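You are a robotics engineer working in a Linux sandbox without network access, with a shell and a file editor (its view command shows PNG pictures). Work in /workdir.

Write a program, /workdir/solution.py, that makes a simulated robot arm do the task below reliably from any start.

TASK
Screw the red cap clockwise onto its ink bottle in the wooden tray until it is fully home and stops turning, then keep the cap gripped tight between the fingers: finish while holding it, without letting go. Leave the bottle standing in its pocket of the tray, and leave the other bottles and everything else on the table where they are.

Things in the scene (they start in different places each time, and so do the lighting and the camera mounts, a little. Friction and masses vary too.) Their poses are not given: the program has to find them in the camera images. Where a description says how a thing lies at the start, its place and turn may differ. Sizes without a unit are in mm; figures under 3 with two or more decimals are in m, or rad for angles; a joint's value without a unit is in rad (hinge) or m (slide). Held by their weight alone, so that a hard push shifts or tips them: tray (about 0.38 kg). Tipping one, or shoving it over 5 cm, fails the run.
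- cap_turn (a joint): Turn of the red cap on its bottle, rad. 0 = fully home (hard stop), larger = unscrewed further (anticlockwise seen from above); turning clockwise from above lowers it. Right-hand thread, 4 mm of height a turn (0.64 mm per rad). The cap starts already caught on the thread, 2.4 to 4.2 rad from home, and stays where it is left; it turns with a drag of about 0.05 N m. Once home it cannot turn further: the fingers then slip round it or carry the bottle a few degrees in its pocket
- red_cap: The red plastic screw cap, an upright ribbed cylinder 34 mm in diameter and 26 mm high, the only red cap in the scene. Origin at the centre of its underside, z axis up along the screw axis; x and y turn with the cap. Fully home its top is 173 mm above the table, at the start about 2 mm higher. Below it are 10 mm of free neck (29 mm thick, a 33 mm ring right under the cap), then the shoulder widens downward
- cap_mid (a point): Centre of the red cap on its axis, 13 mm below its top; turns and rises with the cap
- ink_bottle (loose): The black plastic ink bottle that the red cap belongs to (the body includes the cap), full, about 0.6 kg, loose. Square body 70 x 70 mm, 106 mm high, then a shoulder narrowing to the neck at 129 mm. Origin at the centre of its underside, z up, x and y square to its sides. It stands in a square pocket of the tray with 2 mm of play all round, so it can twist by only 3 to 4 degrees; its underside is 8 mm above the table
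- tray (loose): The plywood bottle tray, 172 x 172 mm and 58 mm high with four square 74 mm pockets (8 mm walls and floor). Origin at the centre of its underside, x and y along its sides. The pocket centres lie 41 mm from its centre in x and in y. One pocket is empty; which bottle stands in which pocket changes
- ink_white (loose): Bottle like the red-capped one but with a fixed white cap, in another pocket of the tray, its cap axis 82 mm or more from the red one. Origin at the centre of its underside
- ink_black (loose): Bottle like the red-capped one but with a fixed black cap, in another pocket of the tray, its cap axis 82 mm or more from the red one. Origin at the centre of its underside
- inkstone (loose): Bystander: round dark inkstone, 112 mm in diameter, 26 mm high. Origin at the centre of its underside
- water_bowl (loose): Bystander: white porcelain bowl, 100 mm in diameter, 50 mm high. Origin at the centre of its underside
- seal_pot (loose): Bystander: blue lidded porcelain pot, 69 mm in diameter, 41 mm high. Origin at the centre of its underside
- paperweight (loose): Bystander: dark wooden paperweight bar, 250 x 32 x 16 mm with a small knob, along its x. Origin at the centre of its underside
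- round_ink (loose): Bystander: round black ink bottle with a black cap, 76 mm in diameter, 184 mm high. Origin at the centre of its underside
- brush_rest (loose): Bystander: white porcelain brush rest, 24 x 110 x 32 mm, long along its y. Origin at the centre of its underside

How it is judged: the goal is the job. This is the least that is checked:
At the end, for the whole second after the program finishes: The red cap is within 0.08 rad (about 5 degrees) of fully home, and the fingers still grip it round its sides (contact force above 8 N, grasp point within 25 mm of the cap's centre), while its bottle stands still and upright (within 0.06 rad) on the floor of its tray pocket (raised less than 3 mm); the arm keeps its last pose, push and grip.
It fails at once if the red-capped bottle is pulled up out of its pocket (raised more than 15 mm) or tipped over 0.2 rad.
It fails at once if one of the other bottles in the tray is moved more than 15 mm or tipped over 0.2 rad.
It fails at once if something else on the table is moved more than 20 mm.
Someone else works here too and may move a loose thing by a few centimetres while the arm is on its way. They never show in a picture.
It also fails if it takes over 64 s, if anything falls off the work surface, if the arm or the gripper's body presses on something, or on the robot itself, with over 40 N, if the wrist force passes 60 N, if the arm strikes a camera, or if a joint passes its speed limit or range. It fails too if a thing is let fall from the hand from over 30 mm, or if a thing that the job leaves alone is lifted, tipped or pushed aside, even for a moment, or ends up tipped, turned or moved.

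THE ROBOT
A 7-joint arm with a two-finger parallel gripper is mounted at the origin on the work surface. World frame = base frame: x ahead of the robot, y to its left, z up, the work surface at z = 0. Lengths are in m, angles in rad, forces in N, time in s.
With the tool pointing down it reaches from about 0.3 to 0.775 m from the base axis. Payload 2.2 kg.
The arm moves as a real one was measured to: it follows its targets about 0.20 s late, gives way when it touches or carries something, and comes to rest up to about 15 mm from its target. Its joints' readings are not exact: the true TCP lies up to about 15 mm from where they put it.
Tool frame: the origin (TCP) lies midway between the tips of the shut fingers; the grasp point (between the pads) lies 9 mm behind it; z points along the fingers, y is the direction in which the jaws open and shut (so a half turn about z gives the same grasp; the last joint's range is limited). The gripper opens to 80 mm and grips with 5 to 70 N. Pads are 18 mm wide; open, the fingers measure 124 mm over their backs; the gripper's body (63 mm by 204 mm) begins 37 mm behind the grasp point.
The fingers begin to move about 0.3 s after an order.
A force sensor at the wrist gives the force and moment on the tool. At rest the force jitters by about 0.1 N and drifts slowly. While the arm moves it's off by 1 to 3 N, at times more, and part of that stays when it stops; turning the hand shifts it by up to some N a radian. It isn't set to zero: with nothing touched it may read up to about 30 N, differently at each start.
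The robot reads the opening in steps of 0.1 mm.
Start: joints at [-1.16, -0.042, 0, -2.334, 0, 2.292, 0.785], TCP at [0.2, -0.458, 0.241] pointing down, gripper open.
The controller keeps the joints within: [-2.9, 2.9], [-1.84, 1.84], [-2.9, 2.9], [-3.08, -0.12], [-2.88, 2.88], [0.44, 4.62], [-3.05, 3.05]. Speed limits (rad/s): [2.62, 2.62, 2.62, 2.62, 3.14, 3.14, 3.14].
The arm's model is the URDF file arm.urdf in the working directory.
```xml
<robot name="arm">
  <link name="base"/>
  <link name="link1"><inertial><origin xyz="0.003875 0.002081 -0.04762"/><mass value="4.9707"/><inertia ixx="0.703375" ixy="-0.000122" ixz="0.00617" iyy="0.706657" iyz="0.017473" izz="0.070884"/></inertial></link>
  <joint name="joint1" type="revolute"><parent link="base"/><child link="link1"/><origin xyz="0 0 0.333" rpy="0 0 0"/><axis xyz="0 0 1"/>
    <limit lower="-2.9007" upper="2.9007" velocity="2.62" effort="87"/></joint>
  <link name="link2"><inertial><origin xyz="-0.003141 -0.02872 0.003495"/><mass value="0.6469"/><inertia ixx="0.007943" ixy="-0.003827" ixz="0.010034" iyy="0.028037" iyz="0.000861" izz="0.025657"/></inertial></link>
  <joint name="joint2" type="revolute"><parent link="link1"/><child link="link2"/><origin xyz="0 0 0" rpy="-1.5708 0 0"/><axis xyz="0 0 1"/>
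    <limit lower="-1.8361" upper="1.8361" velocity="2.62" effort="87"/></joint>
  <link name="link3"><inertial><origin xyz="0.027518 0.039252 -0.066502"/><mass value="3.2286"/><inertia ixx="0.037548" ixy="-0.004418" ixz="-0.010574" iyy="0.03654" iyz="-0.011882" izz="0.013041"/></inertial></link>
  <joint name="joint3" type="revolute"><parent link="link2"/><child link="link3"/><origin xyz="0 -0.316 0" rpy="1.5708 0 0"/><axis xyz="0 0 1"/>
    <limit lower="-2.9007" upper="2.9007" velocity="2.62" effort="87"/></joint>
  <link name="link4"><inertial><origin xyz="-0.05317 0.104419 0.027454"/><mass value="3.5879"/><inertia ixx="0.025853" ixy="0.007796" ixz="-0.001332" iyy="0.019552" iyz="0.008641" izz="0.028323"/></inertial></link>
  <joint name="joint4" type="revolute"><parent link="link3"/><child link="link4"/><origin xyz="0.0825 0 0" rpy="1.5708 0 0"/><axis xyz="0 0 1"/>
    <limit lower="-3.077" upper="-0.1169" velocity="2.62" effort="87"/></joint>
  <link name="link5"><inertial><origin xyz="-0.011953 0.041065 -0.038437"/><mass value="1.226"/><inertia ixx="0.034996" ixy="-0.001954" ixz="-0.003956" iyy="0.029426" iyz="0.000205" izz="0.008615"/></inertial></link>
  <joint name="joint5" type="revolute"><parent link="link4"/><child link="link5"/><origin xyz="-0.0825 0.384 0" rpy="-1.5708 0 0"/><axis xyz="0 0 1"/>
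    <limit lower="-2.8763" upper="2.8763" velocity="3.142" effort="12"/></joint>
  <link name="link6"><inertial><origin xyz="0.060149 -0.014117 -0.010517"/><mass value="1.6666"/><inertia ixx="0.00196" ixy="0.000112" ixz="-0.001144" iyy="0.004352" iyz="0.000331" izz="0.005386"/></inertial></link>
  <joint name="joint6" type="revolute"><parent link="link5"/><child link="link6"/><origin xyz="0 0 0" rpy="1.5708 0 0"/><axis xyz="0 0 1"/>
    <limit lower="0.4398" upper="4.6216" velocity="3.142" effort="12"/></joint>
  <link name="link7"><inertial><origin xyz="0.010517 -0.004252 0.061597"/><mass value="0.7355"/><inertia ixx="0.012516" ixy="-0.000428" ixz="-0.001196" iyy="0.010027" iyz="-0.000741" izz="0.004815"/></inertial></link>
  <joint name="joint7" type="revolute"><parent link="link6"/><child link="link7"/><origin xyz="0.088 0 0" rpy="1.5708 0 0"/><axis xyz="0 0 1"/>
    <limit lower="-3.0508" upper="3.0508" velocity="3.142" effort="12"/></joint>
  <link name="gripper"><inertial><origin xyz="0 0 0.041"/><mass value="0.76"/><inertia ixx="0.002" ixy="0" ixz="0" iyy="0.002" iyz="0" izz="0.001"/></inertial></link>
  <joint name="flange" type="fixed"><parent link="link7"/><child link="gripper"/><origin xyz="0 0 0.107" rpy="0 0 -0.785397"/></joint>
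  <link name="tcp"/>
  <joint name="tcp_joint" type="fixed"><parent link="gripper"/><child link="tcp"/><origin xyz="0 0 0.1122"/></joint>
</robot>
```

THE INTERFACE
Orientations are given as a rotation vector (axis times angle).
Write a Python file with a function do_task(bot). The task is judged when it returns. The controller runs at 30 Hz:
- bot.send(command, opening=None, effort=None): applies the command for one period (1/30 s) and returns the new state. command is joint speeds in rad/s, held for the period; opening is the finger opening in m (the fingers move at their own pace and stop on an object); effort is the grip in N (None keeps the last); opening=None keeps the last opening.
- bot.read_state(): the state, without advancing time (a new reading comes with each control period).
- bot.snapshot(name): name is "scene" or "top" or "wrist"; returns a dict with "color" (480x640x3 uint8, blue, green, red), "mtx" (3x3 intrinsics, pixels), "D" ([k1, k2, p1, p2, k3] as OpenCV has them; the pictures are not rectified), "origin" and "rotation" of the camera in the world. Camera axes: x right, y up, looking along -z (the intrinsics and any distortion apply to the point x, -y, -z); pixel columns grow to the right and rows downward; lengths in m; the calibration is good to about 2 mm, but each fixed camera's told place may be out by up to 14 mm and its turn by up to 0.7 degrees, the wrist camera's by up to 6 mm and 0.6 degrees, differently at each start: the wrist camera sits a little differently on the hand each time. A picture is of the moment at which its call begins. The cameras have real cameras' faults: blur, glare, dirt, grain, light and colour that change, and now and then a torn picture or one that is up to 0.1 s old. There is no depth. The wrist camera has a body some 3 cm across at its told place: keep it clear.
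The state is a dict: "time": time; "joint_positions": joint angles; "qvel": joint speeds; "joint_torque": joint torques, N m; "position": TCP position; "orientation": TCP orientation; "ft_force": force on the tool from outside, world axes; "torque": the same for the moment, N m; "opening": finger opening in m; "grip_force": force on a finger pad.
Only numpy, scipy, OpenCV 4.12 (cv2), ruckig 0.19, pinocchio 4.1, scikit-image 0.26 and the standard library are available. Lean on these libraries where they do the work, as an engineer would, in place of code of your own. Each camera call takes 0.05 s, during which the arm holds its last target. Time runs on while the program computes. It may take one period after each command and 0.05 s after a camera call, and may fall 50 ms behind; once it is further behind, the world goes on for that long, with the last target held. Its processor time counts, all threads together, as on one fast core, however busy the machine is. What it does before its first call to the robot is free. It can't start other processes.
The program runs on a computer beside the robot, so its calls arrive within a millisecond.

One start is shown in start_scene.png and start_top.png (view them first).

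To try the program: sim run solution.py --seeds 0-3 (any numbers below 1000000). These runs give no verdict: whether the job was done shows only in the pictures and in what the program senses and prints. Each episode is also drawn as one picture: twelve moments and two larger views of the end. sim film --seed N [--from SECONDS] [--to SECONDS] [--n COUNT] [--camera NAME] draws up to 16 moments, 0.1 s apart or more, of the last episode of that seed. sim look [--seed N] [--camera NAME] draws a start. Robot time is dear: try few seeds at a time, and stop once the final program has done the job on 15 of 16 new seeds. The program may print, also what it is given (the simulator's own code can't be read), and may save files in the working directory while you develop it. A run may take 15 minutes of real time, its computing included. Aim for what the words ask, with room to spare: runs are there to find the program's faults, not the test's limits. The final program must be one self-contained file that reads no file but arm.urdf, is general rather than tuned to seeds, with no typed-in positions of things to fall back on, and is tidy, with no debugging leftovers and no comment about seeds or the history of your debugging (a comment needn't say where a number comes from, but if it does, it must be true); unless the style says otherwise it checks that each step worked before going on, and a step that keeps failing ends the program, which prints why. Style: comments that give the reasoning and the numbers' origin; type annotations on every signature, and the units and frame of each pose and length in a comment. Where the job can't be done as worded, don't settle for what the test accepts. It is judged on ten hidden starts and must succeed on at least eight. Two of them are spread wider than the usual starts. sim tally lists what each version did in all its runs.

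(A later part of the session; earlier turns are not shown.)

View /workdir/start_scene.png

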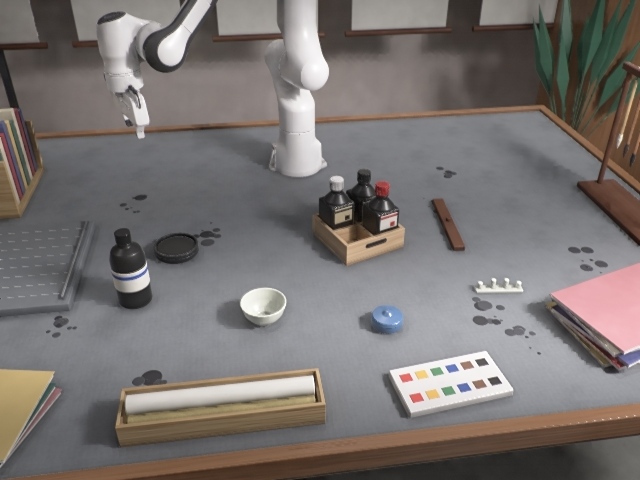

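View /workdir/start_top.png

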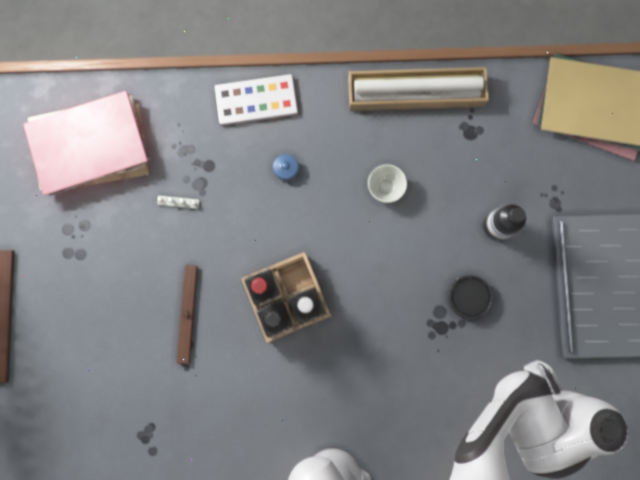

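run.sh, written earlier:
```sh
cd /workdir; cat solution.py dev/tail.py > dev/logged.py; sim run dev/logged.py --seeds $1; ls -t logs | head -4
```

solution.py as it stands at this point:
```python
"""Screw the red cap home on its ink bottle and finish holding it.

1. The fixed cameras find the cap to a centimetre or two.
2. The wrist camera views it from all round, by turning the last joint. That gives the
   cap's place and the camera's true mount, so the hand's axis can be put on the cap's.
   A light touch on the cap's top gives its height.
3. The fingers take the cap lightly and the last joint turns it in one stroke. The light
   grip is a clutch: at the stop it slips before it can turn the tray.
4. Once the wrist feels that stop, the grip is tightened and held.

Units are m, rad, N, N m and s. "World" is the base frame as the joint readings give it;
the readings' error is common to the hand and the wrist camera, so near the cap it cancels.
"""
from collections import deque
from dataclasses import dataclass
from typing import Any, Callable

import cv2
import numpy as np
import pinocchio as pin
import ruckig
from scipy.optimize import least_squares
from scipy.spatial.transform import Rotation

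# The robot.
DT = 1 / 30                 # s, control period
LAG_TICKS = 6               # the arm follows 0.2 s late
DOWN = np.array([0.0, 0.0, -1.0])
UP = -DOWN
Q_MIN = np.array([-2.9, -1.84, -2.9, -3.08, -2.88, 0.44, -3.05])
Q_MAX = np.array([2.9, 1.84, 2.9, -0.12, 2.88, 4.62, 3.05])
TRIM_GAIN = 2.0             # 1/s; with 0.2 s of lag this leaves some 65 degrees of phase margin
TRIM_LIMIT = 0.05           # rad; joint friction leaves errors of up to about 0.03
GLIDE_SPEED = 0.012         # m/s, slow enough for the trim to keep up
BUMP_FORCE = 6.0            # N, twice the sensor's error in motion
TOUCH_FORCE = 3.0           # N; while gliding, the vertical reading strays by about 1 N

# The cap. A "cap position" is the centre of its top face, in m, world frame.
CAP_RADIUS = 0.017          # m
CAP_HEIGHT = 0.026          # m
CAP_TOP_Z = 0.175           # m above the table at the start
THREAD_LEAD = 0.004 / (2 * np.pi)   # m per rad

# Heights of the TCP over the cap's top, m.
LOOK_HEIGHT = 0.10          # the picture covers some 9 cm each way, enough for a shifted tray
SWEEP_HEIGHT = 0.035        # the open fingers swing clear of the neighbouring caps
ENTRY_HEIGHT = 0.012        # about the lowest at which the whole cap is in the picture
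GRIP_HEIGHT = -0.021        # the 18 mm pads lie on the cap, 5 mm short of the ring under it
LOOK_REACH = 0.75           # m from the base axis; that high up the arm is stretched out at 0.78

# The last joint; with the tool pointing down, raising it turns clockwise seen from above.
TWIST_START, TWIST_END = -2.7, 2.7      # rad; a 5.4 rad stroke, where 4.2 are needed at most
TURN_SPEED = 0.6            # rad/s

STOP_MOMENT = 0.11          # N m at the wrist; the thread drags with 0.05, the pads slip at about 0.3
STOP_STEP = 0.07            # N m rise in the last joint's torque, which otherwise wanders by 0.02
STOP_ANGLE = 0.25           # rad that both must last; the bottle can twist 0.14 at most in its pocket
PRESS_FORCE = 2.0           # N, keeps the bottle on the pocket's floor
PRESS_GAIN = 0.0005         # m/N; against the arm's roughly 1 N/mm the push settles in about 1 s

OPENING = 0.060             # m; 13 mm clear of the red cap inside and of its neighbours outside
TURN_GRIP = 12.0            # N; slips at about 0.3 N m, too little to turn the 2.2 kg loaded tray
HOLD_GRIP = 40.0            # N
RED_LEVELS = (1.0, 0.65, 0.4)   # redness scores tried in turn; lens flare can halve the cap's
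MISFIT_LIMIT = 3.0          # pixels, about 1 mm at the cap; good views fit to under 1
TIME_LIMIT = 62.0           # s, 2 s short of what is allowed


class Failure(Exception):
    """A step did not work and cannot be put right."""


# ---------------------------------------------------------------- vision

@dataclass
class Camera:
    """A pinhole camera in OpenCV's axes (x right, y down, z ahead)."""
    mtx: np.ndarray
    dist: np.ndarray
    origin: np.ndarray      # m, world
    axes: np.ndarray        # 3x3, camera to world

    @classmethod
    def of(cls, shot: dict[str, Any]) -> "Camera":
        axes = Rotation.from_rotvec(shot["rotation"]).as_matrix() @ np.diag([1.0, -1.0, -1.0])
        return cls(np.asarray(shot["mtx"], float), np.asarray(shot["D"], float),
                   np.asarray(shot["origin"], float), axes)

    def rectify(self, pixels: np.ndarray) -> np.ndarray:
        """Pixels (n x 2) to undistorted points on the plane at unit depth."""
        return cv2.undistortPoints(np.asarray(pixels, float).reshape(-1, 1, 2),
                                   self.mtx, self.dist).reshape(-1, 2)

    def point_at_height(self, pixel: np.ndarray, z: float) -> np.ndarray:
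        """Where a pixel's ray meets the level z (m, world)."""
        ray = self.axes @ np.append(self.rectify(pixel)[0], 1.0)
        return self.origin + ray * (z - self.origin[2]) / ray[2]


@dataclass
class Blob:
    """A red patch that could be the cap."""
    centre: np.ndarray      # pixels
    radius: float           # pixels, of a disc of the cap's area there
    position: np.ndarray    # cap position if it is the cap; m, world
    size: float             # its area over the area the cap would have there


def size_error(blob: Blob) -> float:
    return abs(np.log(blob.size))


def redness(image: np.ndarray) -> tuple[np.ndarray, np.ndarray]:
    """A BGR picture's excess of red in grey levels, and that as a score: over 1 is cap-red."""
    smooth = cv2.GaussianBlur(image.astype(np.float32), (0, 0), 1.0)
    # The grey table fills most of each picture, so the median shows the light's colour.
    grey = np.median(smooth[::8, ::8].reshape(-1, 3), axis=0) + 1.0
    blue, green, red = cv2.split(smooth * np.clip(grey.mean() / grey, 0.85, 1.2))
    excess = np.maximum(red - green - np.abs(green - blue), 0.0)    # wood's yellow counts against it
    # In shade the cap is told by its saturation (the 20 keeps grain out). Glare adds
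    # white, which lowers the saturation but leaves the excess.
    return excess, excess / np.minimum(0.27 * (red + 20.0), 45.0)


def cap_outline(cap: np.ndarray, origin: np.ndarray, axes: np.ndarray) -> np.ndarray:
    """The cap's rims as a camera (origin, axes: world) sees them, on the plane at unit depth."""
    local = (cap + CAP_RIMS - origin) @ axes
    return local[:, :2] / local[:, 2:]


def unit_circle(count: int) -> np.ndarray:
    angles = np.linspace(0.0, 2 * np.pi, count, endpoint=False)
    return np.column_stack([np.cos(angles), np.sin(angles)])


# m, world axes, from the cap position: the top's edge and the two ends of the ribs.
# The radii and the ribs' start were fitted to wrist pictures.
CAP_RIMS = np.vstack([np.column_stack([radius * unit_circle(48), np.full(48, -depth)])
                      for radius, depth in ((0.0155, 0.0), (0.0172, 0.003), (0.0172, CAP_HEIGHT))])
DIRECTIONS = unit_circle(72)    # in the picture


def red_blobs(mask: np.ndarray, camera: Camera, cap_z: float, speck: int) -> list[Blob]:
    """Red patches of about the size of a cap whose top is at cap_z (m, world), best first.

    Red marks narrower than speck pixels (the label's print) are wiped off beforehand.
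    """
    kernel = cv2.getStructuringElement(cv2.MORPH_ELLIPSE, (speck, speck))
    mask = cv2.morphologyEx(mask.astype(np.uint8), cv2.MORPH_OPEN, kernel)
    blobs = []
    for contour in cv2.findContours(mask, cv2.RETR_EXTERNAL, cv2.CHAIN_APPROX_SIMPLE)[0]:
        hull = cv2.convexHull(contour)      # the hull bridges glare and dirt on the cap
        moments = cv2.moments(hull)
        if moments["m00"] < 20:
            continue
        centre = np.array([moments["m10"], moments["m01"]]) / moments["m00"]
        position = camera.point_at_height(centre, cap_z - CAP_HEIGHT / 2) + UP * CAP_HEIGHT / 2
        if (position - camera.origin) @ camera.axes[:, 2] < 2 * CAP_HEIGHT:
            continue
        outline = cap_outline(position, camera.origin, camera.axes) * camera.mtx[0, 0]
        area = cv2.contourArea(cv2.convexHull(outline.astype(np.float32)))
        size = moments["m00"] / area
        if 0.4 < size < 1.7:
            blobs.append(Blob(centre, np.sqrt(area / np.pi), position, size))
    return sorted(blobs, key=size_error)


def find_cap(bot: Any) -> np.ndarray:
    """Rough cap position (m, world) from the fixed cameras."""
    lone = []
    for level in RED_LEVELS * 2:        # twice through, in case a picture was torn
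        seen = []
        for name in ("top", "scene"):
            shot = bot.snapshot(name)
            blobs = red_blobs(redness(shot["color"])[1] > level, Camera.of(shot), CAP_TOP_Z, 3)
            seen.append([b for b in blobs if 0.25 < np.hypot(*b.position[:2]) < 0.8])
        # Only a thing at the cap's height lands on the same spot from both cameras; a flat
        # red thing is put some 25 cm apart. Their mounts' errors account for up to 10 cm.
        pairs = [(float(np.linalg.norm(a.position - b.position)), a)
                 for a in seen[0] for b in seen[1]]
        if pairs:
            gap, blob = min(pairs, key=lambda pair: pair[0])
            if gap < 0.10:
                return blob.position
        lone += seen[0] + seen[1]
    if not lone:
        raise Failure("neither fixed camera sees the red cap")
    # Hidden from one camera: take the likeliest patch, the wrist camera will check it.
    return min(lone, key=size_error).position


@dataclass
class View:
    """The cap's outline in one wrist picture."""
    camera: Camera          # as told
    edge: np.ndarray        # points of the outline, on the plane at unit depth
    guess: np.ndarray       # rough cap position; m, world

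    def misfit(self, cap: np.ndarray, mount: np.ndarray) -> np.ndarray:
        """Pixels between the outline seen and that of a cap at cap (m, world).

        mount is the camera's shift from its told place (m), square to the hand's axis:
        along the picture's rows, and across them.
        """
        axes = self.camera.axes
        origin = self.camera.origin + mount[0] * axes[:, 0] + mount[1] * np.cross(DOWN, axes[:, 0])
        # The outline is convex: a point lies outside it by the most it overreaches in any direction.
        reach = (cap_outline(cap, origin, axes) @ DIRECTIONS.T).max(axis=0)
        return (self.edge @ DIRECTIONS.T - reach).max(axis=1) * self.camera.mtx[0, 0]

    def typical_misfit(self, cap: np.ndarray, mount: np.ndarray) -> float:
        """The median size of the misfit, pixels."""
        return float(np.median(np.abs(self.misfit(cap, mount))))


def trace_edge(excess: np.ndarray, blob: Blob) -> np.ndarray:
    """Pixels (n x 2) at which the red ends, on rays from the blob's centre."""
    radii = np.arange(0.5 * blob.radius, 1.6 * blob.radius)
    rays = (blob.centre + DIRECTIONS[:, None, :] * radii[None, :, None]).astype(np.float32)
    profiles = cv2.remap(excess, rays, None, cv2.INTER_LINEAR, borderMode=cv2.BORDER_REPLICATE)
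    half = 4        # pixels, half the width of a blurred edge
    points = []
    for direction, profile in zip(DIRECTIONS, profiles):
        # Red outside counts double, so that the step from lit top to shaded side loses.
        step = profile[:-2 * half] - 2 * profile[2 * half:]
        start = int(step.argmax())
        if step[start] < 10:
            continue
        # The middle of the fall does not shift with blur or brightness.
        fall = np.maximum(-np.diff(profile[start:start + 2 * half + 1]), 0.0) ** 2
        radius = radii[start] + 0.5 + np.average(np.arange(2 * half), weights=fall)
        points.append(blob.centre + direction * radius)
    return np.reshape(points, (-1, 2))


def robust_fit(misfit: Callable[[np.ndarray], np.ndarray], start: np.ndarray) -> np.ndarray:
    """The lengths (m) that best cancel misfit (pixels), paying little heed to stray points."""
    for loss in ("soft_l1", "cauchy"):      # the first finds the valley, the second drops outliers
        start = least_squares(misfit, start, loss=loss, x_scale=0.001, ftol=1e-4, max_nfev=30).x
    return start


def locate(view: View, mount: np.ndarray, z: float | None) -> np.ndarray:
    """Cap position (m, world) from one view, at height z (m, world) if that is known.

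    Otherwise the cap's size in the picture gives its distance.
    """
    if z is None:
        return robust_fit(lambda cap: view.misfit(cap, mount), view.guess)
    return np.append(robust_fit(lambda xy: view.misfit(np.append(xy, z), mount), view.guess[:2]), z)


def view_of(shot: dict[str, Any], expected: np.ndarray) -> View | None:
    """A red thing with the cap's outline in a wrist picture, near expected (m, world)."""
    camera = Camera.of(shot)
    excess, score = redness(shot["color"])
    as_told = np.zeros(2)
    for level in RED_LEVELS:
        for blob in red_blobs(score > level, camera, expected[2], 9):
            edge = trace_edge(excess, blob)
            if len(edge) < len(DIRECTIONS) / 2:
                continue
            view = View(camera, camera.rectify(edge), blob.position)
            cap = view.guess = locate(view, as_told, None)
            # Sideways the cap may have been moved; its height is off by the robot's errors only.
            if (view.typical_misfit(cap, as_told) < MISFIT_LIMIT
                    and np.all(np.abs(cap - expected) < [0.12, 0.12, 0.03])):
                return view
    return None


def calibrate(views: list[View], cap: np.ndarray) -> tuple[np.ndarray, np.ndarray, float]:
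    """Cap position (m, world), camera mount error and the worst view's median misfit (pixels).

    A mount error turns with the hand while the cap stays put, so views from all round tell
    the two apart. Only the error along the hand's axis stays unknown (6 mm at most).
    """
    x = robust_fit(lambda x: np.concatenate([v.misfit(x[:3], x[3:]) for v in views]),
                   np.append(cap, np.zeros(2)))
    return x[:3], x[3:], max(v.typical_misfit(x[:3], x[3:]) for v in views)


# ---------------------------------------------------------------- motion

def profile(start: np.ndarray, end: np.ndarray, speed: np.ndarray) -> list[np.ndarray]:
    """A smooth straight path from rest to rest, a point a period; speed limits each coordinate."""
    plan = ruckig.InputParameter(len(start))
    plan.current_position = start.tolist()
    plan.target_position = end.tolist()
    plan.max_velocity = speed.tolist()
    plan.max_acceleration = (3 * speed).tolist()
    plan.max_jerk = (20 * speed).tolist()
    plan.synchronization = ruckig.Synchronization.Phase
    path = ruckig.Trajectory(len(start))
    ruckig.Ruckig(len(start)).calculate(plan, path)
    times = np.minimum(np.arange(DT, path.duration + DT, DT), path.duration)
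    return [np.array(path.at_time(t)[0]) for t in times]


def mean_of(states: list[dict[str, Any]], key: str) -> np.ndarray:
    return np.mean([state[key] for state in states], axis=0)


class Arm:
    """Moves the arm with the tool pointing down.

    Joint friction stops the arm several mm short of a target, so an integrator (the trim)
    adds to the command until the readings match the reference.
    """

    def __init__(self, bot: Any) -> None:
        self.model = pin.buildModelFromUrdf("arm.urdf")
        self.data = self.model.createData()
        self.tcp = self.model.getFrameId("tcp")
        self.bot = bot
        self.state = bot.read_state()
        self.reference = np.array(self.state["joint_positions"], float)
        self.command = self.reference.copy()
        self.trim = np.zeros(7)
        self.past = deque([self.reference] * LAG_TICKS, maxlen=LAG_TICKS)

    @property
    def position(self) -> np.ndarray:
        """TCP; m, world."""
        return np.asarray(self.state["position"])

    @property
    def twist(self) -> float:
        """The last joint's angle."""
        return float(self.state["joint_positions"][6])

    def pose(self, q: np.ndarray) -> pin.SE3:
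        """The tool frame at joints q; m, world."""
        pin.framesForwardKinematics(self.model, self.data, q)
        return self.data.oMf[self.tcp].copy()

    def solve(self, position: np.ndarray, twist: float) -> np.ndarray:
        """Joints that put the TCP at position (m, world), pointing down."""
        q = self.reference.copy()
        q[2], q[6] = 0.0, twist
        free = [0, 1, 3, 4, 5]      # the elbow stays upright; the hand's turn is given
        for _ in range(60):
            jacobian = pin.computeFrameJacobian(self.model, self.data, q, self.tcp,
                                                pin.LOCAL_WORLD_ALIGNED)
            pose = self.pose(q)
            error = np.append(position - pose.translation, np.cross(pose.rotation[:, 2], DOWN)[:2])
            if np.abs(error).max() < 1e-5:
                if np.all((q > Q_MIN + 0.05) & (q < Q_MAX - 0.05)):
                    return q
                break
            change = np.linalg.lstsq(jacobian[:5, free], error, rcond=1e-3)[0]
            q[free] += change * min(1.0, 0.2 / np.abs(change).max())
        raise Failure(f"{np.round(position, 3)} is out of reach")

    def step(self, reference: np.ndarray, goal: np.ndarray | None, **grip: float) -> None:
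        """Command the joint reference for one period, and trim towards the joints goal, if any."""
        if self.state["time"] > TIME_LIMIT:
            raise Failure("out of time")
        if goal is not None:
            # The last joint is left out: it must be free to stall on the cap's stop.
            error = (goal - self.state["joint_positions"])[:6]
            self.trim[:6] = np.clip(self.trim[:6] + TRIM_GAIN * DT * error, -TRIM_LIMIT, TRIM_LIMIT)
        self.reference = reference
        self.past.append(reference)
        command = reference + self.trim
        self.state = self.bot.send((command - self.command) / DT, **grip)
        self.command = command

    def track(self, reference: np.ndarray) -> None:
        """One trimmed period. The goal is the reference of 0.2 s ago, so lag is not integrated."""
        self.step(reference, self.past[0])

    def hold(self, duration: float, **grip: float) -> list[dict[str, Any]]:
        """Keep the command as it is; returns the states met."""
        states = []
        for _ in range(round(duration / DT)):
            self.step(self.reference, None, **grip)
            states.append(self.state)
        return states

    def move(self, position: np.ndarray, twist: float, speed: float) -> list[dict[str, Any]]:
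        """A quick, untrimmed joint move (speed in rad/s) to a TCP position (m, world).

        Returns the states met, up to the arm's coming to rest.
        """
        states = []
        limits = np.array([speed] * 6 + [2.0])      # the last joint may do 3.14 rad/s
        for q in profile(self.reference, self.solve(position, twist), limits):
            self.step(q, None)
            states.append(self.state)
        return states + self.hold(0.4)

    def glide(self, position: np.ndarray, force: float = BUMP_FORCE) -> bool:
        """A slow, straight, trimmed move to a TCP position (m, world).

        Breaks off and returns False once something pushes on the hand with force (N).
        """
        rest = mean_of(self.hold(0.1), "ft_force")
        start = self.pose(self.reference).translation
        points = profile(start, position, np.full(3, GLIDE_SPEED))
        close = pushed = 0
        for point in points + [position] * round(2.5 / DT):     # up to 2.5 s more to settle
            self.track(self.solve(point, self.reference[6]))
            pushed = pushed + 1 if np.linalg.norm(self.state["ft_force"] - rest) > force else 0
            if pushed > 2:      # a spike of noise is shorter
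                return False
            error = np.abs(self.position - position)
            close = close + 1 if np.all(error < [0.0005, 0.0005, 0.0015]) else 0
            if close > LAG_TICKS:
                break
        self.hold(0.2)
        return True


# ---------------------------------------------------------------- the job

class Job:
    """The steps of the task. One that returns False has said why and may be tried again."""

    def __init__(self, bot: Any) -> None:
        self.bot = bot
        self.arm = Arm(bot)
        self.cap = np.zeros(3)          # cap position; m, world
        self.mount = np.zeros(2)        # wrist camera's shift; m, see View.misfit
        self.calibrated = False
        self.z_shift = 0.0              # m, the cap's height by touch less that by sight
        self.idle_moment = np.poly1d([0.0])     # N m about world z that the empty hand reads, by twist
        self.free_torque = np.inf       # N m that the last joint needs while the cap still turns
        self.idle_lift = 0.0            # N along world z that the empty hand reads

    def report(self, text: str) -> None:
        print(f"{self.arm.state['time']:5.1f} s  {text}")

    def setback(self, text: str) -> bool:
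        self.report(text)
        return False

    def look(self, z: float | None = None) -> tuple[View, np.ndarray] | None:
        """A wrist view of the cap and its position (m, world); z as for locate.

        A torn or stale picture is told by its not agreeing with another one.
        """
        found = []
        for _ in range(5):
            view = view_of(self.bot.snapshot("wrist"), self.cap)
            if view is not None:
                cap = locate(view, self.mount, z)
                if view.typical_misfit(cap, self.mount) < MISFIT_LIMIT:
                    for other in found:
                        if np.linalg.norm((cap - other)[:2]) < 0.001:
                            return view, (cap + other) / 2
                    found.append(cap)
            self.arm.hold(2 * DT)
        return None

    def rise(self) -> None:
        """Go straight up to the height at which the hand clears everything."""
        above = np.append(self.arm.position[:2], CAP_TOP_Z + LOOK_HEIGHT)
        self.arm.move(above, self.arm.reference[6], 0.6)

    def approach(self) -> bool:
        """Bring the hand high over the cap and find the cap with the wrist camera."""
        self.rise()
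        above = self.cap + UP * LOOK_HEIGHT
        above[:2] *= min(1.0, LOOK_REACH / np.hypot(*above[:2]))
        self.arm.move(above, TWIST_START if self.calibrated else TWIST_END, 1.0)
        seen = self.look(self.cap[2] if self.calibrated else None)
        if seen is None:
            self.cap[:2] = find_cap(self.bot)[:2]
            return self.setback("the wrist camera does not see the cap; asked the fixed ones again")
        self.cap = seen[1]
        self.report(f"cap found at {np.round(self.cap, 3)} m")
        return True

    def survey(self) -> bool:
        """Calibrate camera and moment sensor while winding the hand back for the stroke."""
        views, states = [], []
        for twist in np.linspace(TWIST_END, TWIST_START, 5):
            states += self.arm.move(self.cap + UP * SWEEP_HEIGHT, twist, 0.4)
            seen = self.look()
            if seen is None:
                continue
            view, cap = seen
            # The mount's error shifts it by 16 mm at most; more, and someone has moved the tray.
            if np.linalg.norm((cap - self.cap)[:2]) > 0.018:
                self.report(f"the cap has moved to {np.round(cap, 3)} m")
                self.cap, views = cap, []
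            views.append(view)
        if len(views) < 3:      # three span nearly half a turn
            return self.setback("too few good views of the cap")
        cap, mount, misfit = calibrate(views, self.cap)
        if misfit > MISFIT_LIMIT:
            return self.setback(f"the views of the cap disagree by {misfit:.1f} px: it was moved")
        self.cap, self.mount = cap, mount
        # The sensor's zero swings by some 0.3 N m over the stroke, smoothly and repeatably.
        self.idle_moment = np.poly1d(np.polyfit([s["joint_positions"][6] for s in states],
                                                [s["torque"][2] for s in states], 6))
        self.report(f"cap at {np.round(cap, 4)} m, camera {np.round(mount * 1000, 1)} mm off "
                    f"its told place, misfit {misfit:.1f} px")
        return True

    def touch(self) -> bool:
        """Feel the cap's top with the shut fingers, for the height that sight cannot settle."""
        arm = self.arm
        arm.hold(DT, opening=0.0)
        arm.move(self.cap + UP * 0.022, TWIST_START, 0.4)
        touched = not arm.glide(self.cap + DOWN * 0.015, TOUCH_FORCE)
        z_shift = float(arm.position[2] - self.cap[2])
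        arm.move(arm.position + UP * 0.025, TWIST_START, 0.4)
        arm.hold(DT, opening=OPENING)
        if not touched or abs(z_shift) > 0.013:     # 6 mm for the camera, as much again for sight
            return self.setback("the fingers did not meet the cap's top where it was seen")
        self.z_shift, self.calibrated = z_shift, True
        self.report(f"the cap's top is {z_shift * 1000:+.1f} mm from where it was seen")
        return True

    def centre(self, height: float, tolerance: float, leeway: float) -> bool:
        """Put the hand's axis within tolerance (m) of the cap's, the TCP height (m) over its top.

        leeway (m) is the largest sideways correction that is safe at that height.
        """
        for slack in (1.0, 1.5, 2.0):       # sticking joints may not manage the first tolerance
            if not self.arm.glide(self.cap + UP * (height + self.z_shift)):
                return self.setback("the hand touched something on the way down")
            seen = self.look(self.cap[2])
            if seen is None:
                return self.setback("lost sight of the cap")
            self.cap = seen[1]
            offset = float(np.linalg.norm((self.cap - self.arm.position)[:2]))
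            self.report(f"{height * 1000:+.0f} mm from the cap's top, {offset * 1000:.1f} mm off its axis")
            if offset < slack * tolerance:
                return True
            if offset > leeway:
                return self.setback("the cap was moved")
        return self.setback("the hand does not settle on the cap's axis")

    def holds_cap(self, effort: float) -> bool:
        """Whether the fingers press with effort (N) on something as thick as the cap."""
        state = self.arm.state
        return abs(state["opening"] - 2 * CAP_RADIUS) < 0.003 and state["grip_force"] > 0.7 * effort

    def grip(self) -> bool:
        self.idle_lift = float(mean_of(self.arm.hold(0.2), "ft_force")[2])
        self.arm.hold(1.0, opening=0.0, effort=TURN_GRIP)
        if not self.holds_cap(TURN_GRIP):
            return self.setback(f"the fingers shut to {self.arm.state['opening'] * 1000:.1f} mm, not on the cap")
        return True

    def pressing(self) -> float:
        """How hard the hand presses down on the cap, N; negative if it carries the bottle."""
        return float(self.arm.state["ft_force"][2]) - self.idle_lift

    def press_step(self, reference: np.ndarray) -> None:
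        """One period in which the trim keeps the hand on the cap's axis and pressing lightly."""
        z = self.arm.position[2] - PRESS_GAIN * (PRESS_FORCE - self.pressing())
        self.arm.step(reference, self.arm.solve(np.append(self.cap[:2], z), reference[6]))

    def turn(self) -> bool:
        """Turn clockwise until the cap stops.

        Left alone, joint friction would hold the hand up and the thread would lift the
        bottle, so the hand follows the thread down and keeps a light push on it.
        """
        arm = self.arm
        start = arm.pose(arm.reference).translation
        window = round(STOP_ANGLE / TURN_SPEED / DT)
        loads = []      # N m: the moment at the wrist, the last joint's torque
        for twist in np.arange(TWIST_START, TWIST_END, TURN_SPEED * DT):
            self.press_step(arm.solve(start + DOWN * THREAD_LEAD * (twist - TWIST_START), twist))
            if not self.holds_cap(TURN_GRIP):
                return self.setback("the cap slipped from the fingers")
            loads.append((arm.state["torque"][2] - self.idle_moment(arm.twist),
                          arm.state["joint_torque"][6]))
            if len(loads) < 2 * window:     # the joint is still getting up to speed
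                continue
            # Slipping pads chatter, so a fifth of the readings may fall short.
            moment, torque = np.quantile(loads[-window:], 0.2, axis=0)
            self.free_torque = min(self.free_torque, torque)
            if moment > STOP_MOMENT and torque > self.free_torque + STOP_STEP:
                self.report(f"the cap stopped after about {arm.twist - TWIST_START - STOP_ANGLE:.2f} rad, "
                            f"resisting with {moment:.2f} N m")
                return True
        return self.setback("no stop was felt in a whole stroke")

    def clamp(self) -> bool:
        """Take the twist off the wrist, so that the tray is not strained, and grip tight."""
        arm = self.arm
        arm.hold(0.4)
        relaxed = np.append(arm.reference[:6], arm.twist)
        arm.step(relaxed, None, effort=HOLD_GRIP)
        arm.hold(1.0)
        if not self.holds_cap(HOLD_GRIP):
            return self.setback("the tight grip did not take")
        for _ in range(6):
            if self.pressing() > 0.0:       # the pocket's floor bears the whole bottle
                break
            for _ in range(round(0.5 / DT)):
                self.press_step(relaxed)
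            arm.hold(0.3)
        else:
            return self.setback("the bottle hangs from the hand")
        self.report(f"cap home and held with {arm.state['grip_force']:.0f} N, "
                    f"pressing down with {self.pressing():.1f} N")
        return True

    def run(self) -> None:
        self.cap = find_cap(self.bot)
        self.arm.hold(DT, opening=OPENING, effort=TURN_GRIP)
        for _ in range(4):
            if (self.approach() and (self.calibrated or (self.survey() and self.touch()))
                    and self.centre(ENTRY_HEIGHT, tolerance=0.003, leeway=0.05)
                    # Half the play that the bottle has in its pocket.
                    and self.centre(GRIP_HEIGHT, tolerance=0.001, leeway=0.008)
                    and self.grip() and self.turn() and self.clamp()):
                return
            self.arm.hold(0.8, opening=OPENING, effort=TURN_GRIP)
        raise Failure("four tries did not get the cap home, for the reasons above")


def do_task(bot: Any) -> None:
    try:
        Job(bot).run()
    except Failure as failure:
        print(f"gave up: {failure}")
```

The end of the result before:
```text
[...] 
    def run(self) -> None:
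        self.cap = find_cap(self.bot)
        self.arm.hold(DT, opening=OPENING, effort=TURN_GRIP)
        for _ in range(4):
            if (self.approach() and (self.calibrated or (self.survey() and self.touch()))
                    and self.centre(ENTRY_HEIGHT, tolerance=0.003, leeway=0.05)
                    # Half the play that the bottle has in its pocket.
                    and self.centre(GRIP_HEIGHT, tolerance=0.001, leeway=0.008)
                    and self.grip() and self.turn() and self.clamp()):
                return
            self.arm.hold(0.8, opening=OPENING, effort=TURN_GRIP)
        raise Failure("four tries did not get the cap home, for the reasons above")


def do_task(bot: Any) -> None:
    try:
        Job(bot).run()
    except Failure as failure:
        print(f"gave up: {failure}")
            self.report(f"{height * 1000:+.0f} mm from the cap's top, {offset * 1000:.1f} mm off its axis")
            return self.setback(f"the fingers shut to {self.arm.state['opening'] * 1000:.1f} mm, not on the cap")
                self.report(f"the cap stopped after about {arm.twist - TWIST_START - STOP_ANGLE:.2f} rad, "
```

```bash
cd /workdir; cat > dev/a8.py <<'E'
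import pickle,sys,glob; sys.path.insert(0,'.')
from solution import *
import solution
np.set_printoptions(precision=1,suppress=True,linewidth=160)
for f in sorted(glob.glob('logs/run_*'))[3:]:
    L,S=pickle.load(open(f,'rb'))
    W=[(st,im) for n,_,st,im in S if n=='wrist' and st['grip_force']<1]
    st,im=W[-1]; c=st['position']+[0,0,.021]; v=view_of(im,c); ex,sc=redness(im['color'])
    sw=[view_of(i,c) for s,i in W if 4.2<s['time']<12.3][-6:]; cap,m,e=calibrate(sw,c); c2=locate(v,m,cap[2])
    print(f[-9:-4],len(W),'f',round(im['mtx'][0,0]),im['D'][0],[[round(b.size,2) for b in red_blobs(sc>l,v.camera,c[2],9)] for l in RED_LEVELS],len(v.edge),round(v.typical_misfit(c2,m),2),(v.guess-cap)*1000)
rng=np.random.default_rng(0)
for i in range(20000):
    n=rng.choice([3,7]); a=rng.normal(size=n); b=a+rng.normal(size=n)*10.**rng.uniform(-17,-1.5,n)*(rng.random(n)<.8)
    p=profile(a,b,np.full(n,.012 if n==3 else .4)); assert not p or np.abs(p[-1]-b).max()<1e-6
print('ok')
E
python3 dev/a8.py
```

```text
57860 18 f 490 -0.0 [[], [0.69], [0.72]] 59 0.68 [ 5.6  3.4 -0.1]
60581 18 f 490 -0.0 [[0.61], [0.75], [0.8]] 61 0.95 [-5.1  1.4 -0.8]
61954 18 f 490 -0.0 [[0.83], [0.86], [0.87]] 63 0.96 [-1.3  2.7 -0.9]
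51089 16 f 490 -0.0 [[0.85], [0.87], [0.88]] 61 1.17 [ 0.6  0.4 -0.6]
54410 16 f 490 -0.0 [[0.8], [0.95], [0.96]] 62 1.13 [-3.8  3.8 -0.5]
54676 16 f 490 -0.0 [[0.71], [0.73], [0.75]] 57 0.71 [2.  4.2 0.3]
55892 16 f 490 -0.0 [[0.79], [0.81], [0.82]] 60 0.54 [ 0.   2.3 -0.3]
84260 16 f 490 -0.0 [[0.85], [0.87], [0.88]] 59 1.03 [-2.4  4.8  0.7]
88553 16 f 490 -0.0 [[0.67], [0.78], [0.79]] 60 0.97 [ 5.4 -0.4 -0.9]
49655 16 f 490 -0.0 [[0.73], [0.76], [0.77]] 59 1.14 [3.5 4.7 2.4]
86829 18 f 490 -0.0 [[0.71], [0.75], [0.82]] 58 0.86 [-3.5  0.7  0.3]
42591 30 f 490 -0.0 [[0.55], [0.66], [0.71]] 59 0.77 [ -2.5 -29.8  -1.6]
ok
```

```bash
cd /workdir; cat > dev/ed8.py <<'E'
s=open('solution.py').read()
def rep(a,b):
    global s
    assert a in s,a
    s=s.replace(a,b)
rep("Take the twist off the wrist, so that the tray is not strained, and grip tight.","Stop driving the last joint against the stop, then grip tight and check the hold.")
rep("good views fit to under 1","good views fit to about 1")
rep("profiles = cv2.remap","sections = cv2.remap"); rep("direction, profile in zip(DIRECTIONS, profiles)","direction, section in zip(DIRECTIONS, sections)")
rep("profile[:-2 * half] - 2 * profile[2 * half:]","section[:-2 * half] - 2 * section[2 * half:]"); rep("np.diff(profile[","np.diff(section[")
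rep('''from the cap's top, {offset''','''from the cap's top, "
                        f"{offset''')
rep('''            return self.setback(f"the fingers shut to {self.arm.state['opening'] * 1000:.1f} mm, not on the cap")''','''            opening = self.arm.state["opening"]
            return self.setback(f"the fingers shut to {opening * 1000:.1f} mm, not on the cap")''')
rep('''                self.report(f"the cap stopped after about {arm.twist - TWIST_START - STOP_ANGLE:.2f} rad, "
''','''                turned = arm.twist - TWIST_START - STOP_ANGLE
                self.report(f"the cap stopped after about {turned:.2f} rad, "
''')
rep('''    def grip(self) -> bool:
''','''    def grip(self) -> bool:
        """Zero the vertical force and close lightly on the cap."""
''')
rep('''    def run(self) -> None:
''','''    def run(self) -> None:
        """Do the steps in order; after a setback, open the fingers and start from above again."""
''')
rep("DOWN = np.array([0.0, 0.0, -1.0])","DOWN = np.array([0.0, 0.0, -1.0])   # world")
rep("Q_MIN = np","# rad, the controller's joint ranges.\nQ_MIN = np")
rep('''        if moments["m00"] < 20:
''','''        if moments["m00"] < 20:             # pixels; even the fixed cameras see the cap far larger
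''')
rep('''< 2 * CAP_HEIGHT:
            continue''','''< 2 * CAP_HEIGHT:
            continue                        # behind the lens, or all but touching it''')
rep('''        if 0.4 < size < 1.7:
''','''        if 0.4 < size < 1.7:                # the picture's edge may cut it, blur may swell it
''')
rep('''            seen.append([b for''','''            # Only within the arm's reach (m from its axis), with a little to spare.
            seen.append([b for''')
rep("if step[start] < 10:","if step[start] < 10:        # grey levels: no edge here, or it is out of the picture")
rep('''        arm.move(self.cap + UP * 0.022, TWIST_START, 0.4)
''','''        # From 22 mm over the top as seen to 15 mm under it, wider than any error in its height.
        arm.move(self.cap + UP * 0.022, TWIST_START, 0.4)
''')
open('solution.py','w').write(s)
E
python3 dev/ed8.py; md5sum solution.py; bash dev/run.sh 2000-2007 | grep -v "drawn\|printed\|mm from the cap's top"; python3 dev/ev.py 8
```

View /workdir/m1.png

```text
9ea4dfb0e0f950e9fdd04bfd112bbc0d  solution.py
seed 2000: ran (33.55 s)
  peaks (forces smoothed over 0.04 s; joint_speed as a share of its limit): {'wrist_N': 8.46, 'joint_speed': 0.62}
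      3.5 s  cap found at [0.675 0.089 0.18 ] m
     11.8 s  cap at [0.6739 0.0876 0.1838] m, camera [-0.7 -0.9] mm off its told place, misfit 1.2 px
     16.5 s  the cap's top is -2.1 mm from where it was seen
     30.2 s  the cap stopped after about 2.62 rad, resisting with 0.24 N m
     31.6 s  cap home and held with 40 N, pressing down with 6.4 N
seed 2001: ran (35.02 s)
  peaks (forces smoothed over 0.04 s; joint_speed as a share of its limit): {'wrist_N': 4.1, 'joint_speed': 0.65}
      3.1 s  cap found at [ 0.524 -0.119  0.183] m
     11.5 s  cap at [ 0.518  -0.1213  0.1823] m, camera [ 2.7 -5.5] mm off its told place, misfit 0.9 px
     16.1 s  the cap's top is -1.0 mm from where it was seen
     31.6 s  the cap stopped after about 3.94 rad, resisting with 0.16 N m
     33.1 s  cap home and held with 40 N, pressing down with 2.7 N
seed 2002: ran (33.72 s)
  peaks (forces smoothed over 0.04 s; joint_speed as a share of its limit): {'wrist_N': 7.44, 'joint_speed': 0.62}
      3.9 s  cap found at [0.471 0.278 0.183] m
     12.3 s  cap at [0.4685 0.2799 0.1815] m, camera [0.4 2.2] mm off its told place, misfit 0.9 px
     16.9 s  the cap's top is -0.9 mm from where it was seen
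     30.3 s  the cap stopped after about 2.66 rad, resisting with 0.23 N m
     31.8 s  cap home and held with 40 N, pressing down with 5.2 N
seed 2003: ran (34.88 s)
  peaks (forces smoothed over 0.04 s; joint_speed as a share of its limit): {'wrist_N': 6.35, 'joint_speed': 0.62}
      3.4 s  cap found at [0.606 0.039 0.179] m
     11.8 s  cap at [0.6028 0.0363 0.1778] m, camera [ 1.2 -4. ] mm off its told place, misfit 0.9 px
     16.0 s  the cap's top is +3.5 mm from where it was seen
     31.5 s  the cap stopped after about 2.96 rad, resisting with 0.24 N m
     32.9 s  cap home and held with 40 N, pressing down with 4.1 N
seed 2004: ran (37.12 s)
  peaks (forces smoothed over 0.04 s; joint_speed as a share of its limit): {'wrist_N': 4.14, 'joint_speed': 0.64}
      3.1 s  cap found at [ 0.412 -0.2    0.177] m
     11.6 s  cap at [ 0.4108 -0.1978  0.177 ] m, camera [ 1.  -0.7] mm off its told place, misfit 0.8 px
     15.8 s  the cap's top is +3.8 mm from where it was seen
     33.7 s  the cap stopped after about 3.98 rad, resisting with 0.21 N m
     35.2 s  cap home and held with 40 N, pressing down with 1.8 N
seed 2005: ran (35.35 s)
  peaks (forces smoothed over 0.04 s; joint_speed as a share of its limit): {'wrist_N': 4.36, 'joint_speed': 0.62}
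      3.2 s  cap found at [ 0.631 -0.096  0.184] m
     11.6 s  cap at [ 0.6354 -0.0962  0.1831] m, camera [-4.9  1.2] mm off its told place, misfit 0.7 px
     16.3 s  the cap's top is -0.9 mm from where it was seen
     32.0 s  the cap stopped after about 3.88 rad, resisting with 0.17 N m
     33.4 s  cap home and held with 40 N, pressing down with 1.8 N
seed 2006: ran (35.92 s)
  peaks (forces smoothed over 0.04 s; joint_speed as a share of its limit): {'wrist_N': 4.11, 'joint_speed': 0.62}
      3.3 s  cap found at [ 0.539 -0.01   0.184] m
     11.7 s  cap at [ 0.5357 -0.0106  0.1834] m, camera [ 2.1 -2.4] mm off its told place, misfit 0.9 px
     16.5 s  the cap's top is -2.3 mm from where it was seen
     32.5 s  the cap stopped after about 3.52 rad, resisting with 0.27 N m
     34.0 s  cap home and held with 40 N, pressing down with 2.5 N
seed 2007: ran (36.52 s)
  peaks (forces smoothed over 0.04 s; joint_speed as a share of its limit): {'wrist_N': 7.07, 'joint_speed': 0.62}
      3.4 s  cap found at [0.425 0.01  0.182] m
     11.8 s  cap at [0.4282 0.0073 0.1808] m, camera [-4.6 -2.8] mm off its told place, misfit 0.8 px
     16.7 s  the cap's top is -0.7 mm from where it was seen
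     33.1 s  the cap stopped after about 3.13 rad, resisting with 0.25 N m
     34.6 s  cap home and held with 40 N, pressing down with 2.7 N
8 run
run_1799216298527.pkl
run_1799216295926.pkl
run_1799216295435.pkl
run_1799216295193.pkl
56280 xy [0.67 0.09] turn 2.68 over 0.28 | drag 0.062 freeQmax 0.070 stopQ 0.253 peak 0.44 endM 0.39 | Fz min(.3s) -0.3 end 6.4 | dp [-1.17 -0.91 -2.37] last.5s 3e-05 open 33.3
56734 xy [0.47 0.28] turn 2.72 over 0.29 | drag 0.062 freeQmax 0.069 stopQ 0.244 peak 0.40 endM 0.35 | Fz min(.3s) 0.2 end 5.2 | dp [-1.68 -1.21 -2.61] last.5s 1e-05 open 33.3
58092 xy [ 0.52 -0.12] turn 4.02 over 0.26 | drag 0.068 freeQmax 0.083 stopQ 0.238 peak 0.43 endM 0.37 | Fz min(.3s) -0.4 end 2.8 | dp [-0.77  1.23 -3.06] last.5s 1e-05 open 33.3
59872 xy [0.6  0.04] turn 3.02 over 0.29 | drag 0.062 freeQmax 0.065 stopQ 0.233 peak 0.38 endM 0.32 | Fz min(.3s) 0.1 end 4.0 | dp [-1.91 -0.21 -2.69] last.5s 0.0 open 33.3
95193 xy [ 0.53 -0.01] turn 3.58 over 0.28 | drag 0.065 freeQmax 0.068 stopQ 0.328 peak 0.48 endM 0.37 | Fz min(.3s) 0.1 end 2.4 | dp [-1.48  0.62 -2.76] last.5s 2e-05 open 33.3
95435 xy [ 0.63 -0.1 ] turn 3.94 over 0.29 | drag 0.057 freeQmax 0.063 stopQ 0.292 peak 0.38 endM 0.32 | Fz min(.3s) -0.4 end 1.8 | dp [-0.72  0.43 -3.14] last.5s 3e-05 open 33.3
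95926 xy [ 0.41 -0.2 ] turn 4.06 over 0.27 | drag 0.058 freeQmax 0.061 stopQ 0.284 peak 0.41 endM 0.30 | Fz min(.3s) -0.6 end 1.9 | dp [-1.09 -0.39 -2.81] last.5s 3e-05 open 33.3
98527 xy [0.43 0.01] turn 3.19 over 0.29 | drag 0.061 freeQmax 0.065 stopQ 0.266 peak 0.43 endM 0.42 | Fz min(.3s) -0.4 end 2.8 | dp [-2.39  0.17 -2.88] last.5s 1e-05 open 33.3
```

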